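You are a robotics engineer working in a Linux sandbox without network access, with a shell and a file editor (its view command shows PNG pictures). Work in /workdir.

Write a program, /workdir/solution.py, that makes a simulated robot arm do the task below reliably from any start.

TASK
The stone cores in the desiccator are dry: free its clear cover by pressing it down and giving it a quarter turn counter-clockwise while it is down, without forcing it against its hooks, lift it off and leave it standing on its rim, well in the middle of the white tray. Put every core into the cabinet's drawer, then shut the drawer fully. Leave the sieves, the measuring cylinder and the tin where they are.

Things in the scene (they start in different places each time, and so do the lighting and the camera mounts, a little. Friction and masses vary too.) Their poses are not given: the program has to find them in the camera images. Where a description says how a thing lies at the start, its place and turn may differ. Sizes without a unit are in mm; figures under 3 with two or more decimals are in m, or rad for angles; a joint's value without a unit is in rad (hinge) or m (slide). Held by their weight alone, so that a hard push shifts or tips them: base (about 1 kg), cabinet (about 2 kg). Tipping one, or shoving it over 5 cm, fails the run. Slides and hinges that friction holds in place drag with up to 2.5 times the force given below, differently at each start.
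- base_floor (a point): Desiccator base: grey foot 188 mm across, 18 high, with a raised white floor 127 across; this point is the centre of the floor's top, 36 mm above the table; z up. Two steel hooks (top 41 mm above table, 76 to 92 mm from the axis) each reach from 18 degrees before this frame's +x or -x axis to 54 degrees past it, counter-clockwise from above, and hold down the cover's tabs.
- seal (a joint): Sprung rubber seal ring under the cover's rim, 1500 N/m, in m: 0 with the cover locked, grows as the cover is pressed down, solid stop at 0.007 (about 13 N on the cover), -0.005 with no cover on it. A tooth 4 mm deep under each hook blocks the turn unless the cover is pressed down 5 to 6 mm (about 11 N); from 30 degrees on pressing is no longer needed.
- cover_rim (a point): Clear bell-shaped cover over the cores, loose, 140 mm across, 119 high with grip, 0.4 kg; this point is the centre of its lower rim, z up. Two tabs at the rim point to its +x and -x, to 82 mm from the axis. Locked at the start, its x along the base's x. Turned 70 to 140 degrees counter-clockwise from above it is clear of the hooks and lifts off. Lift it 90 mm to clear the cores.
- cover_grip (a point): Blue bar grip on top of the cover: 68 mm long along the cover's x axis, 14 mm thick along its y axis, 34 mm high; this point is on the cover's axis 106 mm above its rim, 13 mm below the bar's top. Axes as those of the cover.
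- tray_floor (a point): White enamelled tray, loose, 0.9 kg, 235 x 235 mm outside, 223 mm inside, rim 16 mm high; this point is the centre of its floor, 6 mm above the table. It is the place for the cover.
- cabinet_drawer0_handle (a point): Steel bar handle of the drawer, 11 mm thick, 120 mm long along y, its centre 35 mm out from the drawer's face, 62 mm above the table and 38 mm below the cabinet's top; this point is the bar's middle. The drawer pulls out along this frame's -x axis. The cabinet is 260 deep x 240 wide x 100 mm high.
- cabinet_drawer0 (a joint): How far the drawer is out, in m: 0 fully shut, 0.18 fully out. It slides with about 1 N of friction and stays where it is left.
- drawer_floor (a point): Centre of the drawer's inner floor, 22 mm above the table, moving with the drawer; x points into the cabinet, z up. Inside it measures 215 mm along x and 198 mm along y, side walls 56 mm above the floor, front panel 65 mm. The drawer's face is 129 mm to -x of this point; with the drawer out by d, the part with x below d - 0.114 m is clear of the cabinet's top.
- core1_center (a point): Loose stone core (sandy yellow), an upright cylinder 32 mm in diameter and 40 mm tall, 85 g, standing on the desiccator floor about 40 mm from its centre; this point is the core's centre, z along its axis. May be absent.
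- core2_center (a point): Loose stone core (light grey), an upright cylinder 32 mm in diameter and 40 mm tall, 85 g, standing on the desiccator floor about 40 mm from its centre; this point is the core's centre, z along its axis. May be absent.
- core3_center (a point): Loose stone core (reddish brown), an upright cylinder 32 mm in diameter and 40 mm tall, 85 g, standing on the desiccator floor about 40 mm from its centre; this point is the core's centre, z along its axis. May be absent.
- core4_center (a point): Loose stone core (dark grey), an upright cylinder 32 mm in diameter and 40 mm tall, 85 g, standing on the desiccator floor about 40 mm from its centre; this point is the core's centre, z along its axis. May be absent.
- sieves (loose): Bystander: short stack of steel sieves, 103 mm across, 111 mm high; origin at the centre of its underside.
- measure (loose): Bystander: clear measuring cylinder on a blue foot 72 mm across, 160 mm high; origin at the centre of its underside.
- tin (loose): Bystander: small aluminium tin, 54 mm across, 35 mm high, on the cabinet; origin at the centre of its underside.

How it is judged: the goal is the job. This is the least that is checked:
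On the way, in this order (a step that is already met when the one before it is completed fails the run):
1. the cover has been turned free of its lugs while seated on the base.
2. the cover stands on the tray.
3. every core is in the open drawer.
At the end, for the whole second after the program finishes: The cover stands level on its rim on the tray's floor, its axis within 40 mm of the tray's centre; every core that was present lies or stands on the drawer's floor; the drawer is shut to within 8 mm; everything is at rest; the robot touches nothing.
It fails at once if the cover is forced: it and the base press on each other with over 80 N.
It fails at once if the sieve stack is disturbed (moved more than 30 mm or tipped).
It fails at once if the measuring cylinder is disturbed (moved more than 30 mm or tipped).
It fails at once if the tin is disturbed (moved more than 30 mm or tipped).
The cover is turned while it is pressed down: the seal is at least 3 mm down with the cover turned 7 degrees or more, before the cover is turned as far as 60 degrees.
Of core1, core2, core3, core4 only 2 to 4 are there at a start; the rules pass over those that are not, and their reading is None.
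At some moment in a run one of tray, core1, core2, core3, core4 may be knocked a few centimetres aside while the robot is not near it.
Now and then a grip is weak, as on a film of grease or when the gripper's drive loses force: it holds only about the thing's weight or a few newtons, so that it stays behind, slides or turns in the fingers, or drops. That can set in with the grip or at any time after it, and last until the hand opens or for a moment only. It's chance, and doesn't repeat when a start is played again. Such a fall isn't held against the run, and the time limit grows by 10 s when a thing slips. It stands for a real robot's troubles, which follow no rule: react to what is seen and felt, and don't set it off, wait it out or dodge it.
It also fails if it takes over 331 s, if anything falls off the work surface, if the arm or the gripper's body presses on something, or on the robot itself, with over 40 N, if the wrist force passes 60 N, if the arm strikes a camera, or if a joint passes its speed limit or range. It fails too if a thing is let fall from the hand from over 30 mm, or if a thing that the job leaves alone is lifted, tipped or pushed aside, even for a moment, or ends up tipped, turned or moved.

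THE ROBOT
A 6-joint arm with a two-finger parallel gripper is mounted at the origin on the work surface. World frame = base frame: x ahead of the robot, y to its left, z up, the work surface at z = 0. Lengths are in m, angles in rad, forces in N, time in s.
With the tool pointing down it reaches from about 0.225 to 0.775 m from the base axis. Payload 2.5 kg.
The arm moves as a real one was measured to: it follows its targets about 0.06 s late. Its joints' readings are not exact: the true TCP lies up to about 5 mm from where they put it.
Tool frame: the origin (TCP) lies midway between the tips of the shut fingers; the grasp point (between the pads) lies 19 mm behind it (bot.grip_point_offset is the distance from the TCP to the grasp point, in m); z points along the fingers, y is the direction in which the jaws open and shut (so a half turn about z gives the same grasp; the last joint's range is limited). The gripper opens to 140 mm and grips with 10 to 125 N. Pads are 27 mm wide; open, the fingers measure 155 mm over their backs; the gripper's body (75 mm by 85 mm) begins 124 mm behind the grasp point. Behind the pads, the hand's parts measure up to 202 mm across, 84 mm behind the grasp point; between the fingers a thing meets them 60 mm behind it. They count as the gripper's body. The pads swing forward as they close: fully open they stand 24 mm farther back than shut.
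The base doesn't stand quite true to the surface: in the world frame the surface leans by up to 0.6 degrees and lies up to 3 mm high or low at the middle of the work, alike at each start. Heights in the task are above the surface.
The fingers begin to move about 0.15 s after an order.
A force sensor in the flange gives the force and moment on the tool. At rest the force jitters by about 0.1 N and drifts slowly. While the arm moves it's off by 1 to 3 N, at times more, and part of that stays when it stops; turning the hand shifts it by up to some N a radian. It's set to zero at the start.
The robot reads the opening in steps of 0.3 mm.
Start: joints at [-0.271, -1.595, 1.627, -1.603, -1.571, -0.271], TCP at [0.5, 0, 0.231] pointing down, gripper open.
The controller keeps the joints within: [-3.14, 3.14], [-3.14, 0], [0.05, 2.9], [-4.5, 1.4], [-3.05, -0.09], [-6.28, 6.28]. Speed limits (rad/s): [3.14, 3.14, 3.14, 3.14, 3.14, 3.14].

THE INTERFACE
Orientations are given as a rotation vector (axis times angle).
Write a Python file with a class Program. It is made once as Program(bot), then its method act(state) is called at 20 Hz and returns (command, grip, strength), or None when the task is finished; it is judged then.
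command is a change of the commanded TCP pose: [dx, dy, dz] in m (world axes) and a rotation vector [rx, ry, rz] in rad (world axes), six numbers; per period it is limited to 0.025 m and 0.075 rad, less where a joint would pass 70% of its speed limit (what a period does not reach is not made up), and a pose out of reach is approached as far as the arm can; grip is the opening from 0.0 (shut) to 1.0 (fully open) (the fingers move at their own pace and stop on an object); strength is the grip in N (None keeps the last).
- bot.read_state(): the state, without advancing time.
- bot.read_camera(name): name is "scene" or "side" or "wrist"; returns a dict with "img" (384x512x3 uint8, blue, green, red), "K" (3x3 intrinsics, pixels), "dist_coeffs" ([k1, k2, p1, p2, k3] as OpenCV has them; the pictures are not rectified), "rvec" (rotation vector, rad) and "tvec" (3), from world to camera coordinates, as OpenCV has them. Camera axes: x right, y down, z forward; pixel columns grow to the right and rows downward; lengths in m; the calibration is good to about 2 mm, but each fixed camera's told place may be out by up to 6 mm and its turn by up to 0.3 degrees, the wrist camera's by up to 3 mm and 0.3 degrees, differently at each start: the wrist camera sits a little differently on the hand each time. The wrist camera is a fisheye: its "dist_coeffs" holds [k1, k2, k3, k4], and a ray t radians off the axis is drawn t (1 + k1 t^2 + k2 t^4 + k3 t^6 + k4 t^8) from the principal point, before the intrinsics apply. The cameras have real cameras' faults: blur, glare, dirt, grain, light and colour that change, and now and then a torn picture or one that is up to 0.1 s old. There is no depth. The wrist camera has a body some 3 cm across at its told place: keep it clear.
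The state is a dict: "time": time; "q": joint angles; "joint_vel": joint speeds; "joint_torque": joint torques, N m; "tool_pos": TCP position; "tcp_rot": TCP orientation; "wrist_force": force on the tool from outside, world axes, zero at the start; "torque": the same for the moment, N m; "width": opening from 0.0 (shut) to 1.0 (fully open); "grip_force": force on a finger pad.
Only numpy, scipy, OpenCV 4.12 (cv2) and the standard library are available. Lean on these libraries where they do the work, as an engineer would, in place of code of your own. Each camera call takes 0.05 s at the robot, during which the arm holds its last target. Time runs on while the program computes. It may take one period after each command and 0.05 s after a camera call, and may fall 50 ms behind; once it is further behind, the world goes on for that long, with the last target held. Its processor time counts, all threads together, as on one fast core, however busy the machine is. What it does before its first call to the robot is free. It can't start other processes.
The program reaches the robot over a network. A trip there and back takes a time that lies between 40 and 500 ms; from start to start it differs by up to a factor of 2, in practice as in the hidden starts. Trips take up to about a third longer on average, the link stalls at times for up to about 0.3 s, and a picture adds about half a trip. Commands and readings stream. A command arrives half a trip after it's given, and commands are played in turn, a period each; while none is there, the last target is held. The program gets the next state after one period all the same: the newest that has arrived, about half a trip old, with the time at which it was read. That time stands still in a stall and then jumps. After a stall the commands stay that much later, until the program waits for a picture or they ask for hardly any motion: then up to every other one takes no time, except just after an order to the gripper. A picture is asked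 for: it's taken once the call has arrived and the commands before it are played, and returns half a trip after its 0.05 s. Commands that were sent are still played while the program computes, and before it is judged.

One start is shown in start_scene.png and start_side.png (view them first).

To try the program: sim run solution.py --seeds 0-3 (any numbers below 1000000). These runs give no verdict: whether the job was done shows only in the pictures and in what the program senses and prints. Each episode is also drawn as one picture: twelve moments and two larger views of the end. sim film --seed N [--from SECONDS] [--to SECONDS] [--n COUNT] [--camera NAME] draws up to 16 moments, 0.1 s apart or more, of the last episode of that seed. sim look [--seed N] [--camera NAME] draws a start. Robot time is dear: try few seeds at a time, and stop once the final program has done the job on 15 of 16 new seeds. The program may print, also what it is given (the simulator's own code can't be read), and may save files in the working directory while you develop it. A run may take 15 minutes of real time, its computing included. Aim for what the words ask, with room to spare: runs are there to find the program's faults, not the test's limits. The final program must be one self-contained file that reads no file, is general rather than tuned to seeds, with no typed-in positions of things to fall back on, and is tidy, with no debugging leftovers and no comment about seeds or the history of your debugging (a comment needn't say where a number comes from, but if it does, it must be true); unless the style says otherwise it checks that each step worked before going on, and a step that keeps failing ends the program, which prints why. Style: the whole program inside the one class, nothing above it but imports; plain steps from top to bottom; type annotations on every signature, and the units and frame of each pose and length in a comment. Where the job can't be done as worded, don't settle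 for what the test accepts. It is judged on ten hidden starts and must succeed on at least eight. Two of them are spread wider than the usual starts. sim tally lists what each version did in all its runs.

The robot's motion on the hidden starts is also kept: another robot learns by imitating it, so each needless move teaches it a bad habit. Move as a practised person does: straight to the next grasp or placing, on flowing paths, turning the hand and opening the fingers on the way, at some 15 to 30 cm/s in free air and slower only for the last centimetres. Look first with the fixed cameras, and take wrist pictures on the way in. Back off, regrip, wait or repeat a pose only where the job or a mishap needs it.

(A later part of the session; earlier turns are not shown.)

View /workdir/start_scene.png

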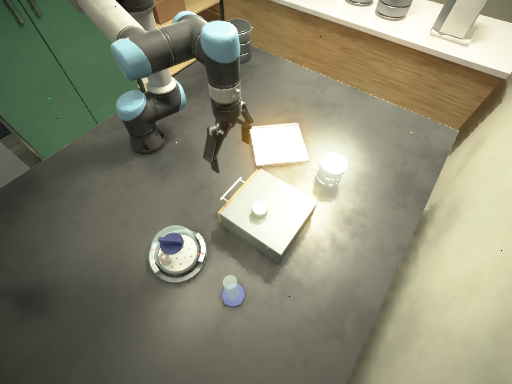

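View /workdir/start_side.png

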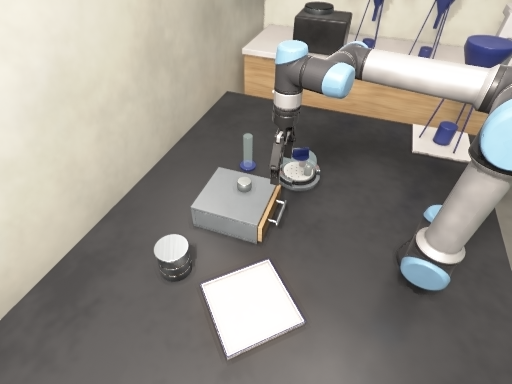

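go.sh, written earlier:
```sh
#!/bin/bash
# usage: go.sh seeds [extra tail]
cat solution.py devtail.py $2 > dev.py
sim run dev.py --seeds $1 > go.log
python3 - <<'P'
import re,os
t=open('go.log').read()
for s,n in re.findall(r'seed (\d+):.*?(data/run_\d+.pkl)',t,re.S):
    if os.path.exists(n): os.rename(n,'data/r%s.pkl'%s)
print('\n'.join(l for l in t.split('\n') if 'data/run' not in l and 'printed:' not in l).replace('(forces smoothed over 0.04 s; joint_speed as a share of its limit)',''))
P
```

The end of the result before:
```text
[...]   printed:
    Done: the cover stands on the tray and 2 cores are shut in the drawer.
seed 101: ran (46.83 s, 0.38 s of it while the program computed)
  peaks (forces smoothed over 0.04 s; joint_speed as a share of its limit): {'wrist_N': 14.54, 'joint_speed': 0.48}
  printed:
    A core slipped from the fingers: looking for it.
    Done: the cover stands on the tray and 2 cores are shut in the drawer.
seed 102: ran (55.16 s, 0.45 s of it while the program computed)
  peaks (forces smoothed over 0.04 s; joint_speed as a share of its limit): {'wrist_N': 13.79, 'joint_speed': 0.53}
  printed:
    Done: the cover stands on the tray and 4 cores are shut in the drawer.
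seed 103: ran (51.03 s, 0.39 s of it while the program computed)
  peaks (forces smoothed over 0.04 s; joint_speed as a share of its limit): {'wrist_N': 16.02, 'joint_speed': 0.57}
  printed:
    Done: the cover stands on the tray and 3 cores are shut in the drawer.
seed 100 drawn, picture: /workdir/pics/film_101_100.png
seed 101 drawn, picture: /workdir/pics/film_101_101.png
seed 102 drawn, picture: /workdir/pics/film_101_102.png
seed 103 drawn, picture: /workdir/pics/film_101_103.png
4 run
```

```bash
cd /workdir && cat > ends.py <<'P'
import sys,glob,cv2,numpy as np
ims=[cv2.imread(sorted(glob.glob('pics/film_*_%s.png'%s),key=lambda f:int(f.split('_')[1]))[-1]) for s in sys.argv[1:]]
print(ims[0].shape)
out=[]
for s,im in zip(sys.argv[1:],ims):
    o=im[450:].copy(); cv2.putText(o,s,(10,290),0,1.2,(0,255,255),2); out.append(o)
cv2.imwrite('pics/ends.png',np.vstack([np.hstack(out[i:i+2]) for i in range(0,len(out),2)]))
P
python3 ends.py 100 101 102 103
```

View /workdir/pics/ends.png

```text
(1125, 1200, 3)
```

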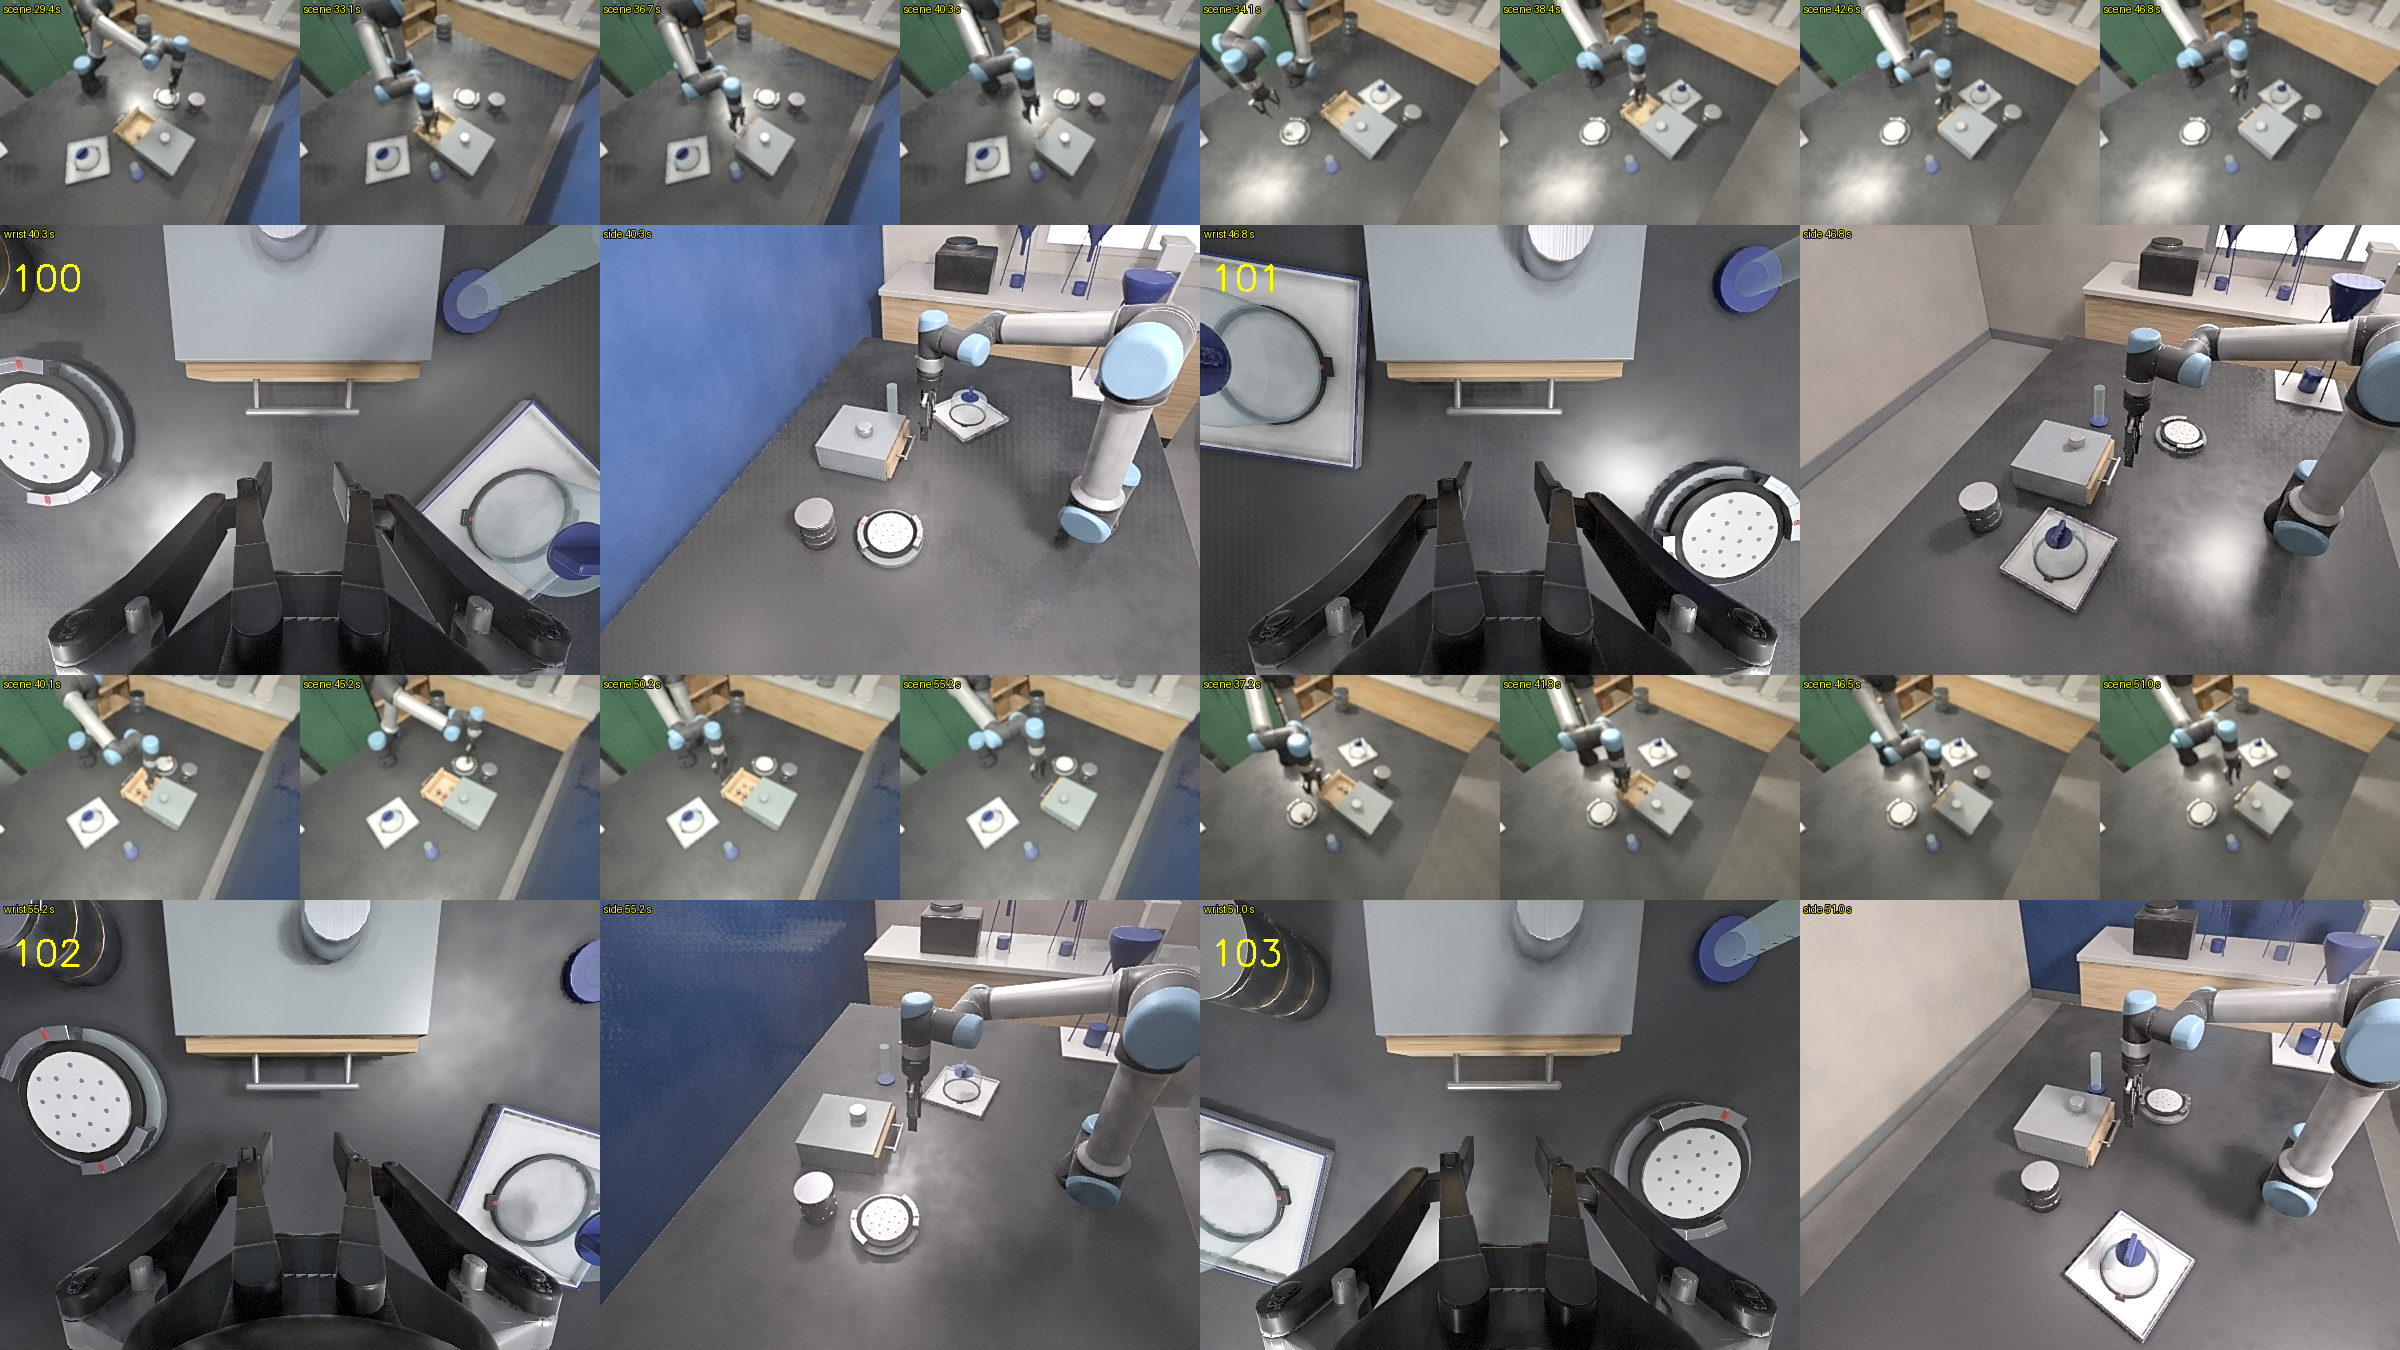

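```bash
cd /workdir && sim run solution.py --seeds 104-109 | grep -v -E "drawn|printed" | sed 's/(forces smoothed.*limit)//'; python3 ends.py 104 105 106 107 108 109
```

View /workdir/pics/ends.png

```text
seed 104: ran (59.4 s, 0.49 s of it while the program computed)
  peaks : {'wrist_N': 12.81, 'joint_speed': 0.5}
    A core slipped from the fingers: looking for it.
    Done: the cover stands on the tray and 4 cores are shut in the drawer.
seed 105: ran (58.63 s, 0.33 s of it while the program computed)
  peaks : {'wrist_N': 15.9, 'joint_speed': 0.54}
    Looking for a stray core.
    Done: the cover stands on the tray and 3 cores are shut in the drawer.
seed 106: ran (50.95 s, 0.4 s of it while the program computed)
  peaks : {'wrist_N': 11.91, 'joint_speed': 0.48}
    A core slipped from the fingers: looking for it.
    Done: the cover stands on the tray and 3 cores are shut in the drawer.
seed 107: ran (40.38 s, 0.22 s of it while the program computed)
  peaks : {'wrist_N': 12.49, 'joint_speed': 0.56}
    Done: the cover stands on the tray and 2 cores are shut in the drawer.
seed 108: ran (47.13 s, 0.28 s of it while the program computed)
  peaks : {'wrist_N': 13.92, 'joint_speed': 0.54}
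    Done: the cover stands on the tray and 3 cores are shut in the drawer.
seed 109: ran (3.71 s)
  peaks : {'wrist_N': 0.02, 'joint_speed': 0.0}
    Stopped: the desiccator, the tray or the cabinet is not to be seen
6 run
Traceback (most recent call last):
  File "/workdir/ends.py", line 2, in <module>
    ims=[cv2.imread(sorted(glob.glob('pics/film_*_%s.png'%s),key=lambda f:int(f.split('_')[1]))[-1]) for s in sys.argv[1:]]
                    ~~~~~~~~~~~~~~~~~~~~~~~~~~~~~~~~~~~~~~~~~~~~~~~~~~~~~~~~~~~~~~~~~~~~~~~~~~~^^^^
IndexError: list index out of range
```

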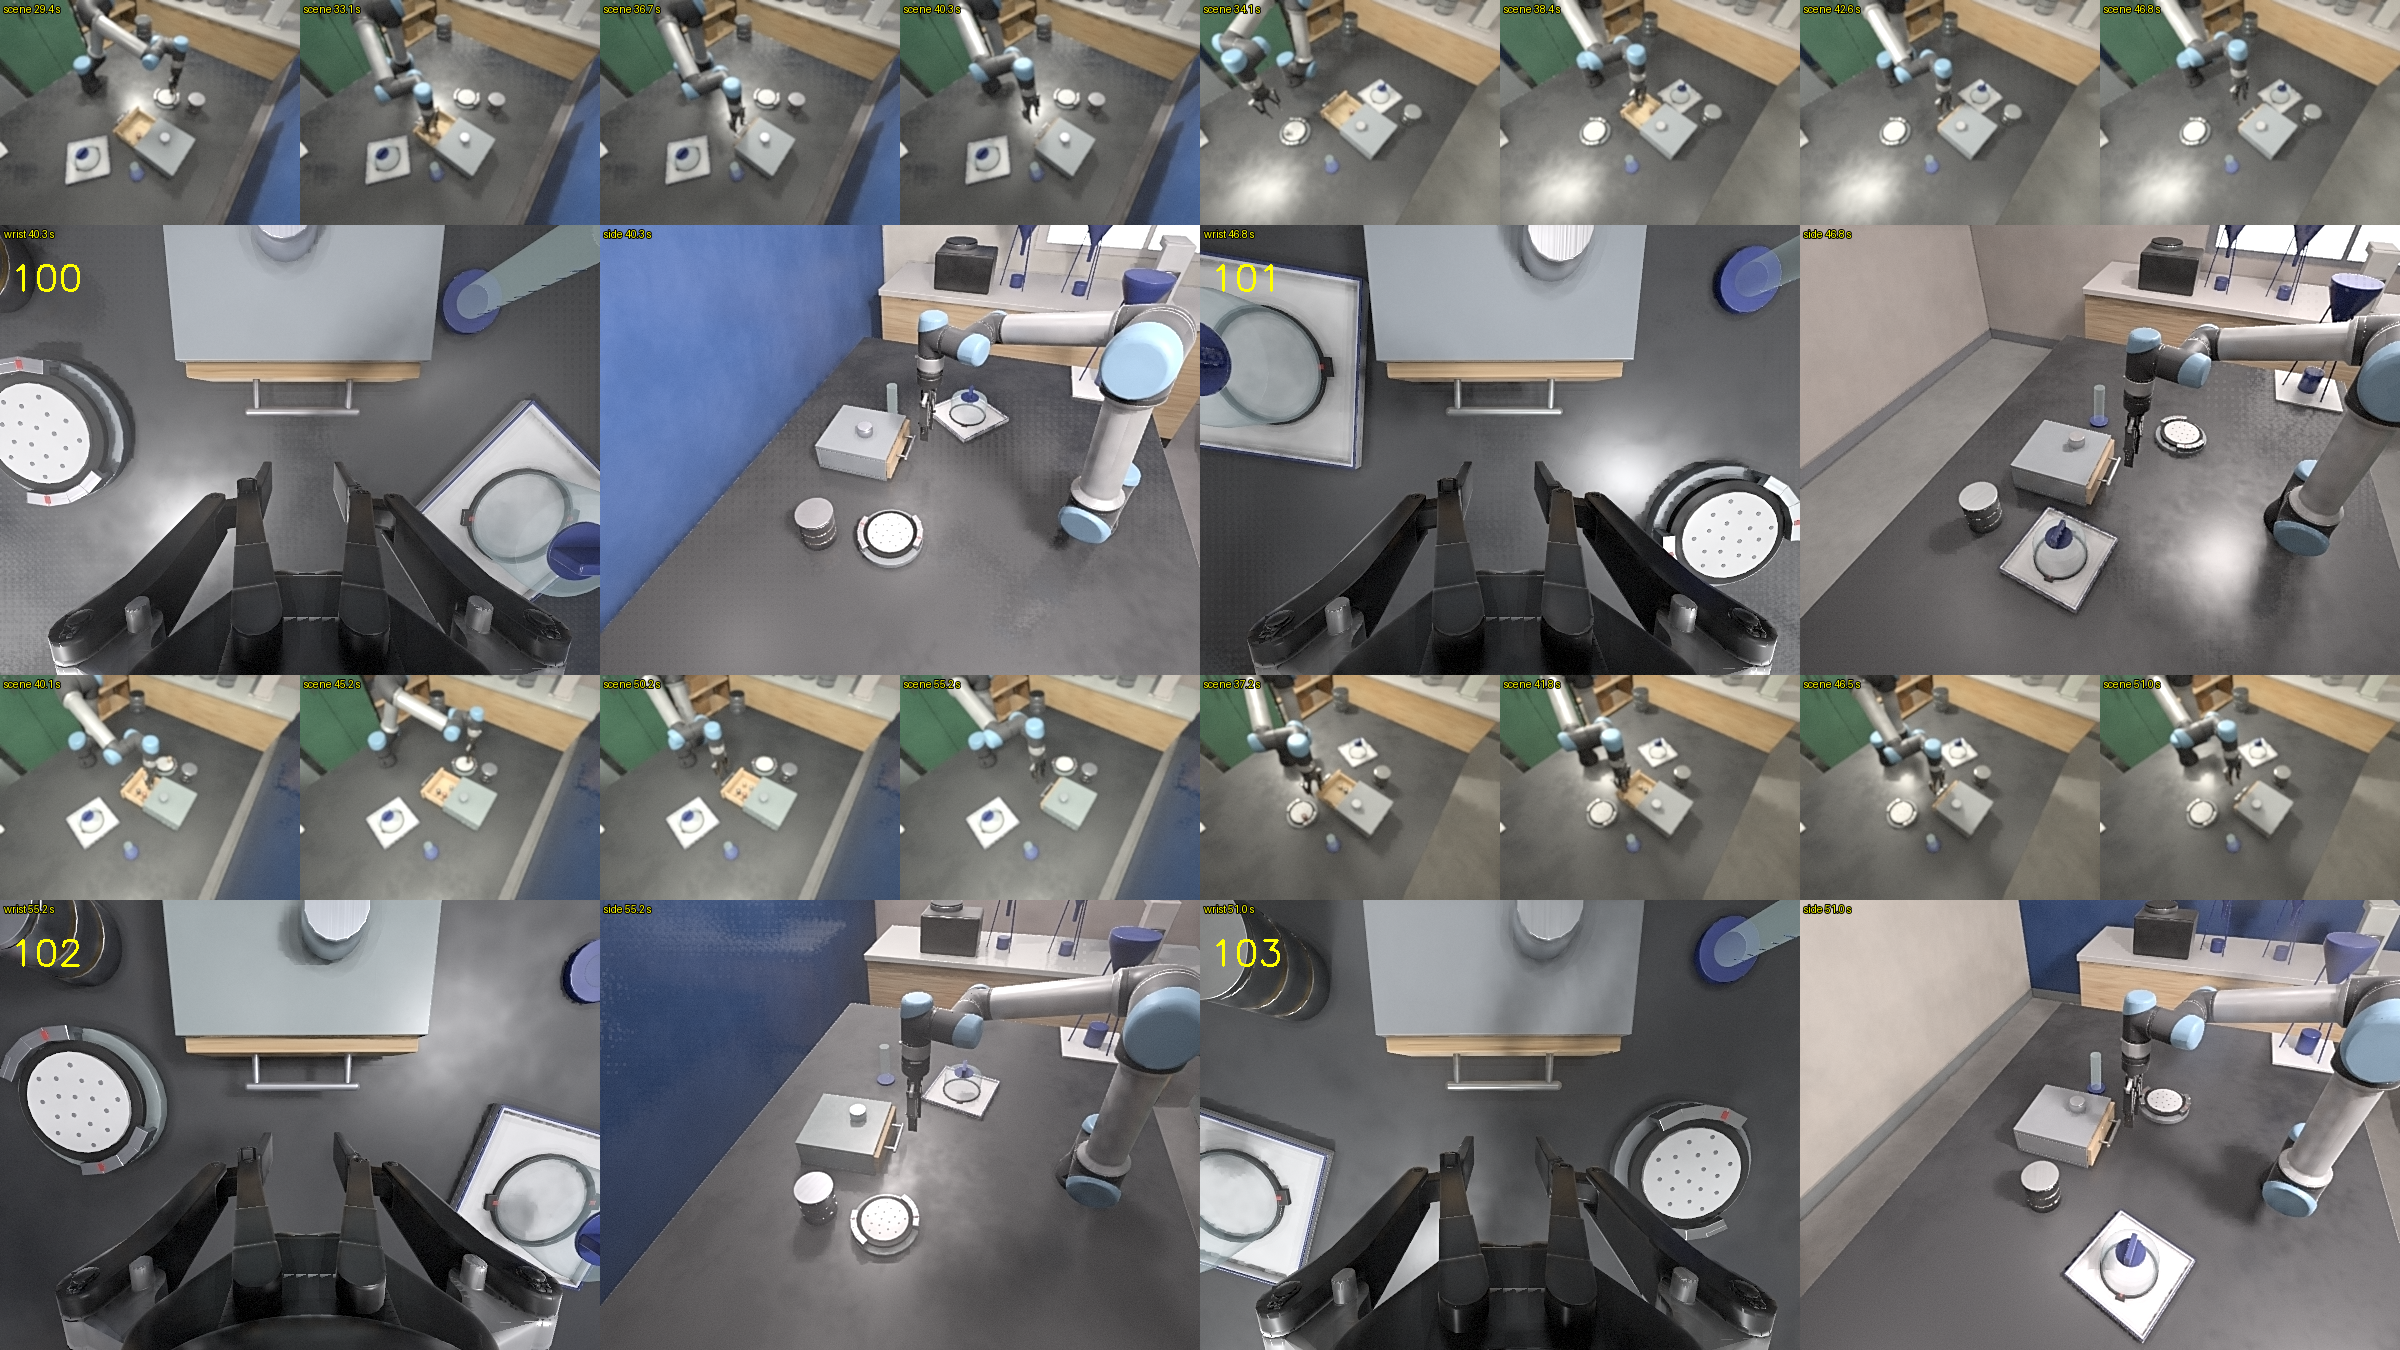

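```bash
cd /workdir && ls pics/film_*_10[4-9].png; python3 ends.py 104 105 106 107; cat > surv.py <<'P'
_Q=Program
class Program(_Q):
    def _job(s):
        for n in ('scene','side','wrist'): s._picture(n)
        yield s.pose
P
./go.sh 109,200-239 surv.py | tail -2; ls data/r2??.pkl | wc -l
```

View /workdir/pics/ends.png

```text
pics/film_107_104.png
pics/film_107_105.png
pics/film_107_106.png
pics/film_107_107.png
pics/film_107_108.png
(1125, 1200, 3)
41 run

40
```

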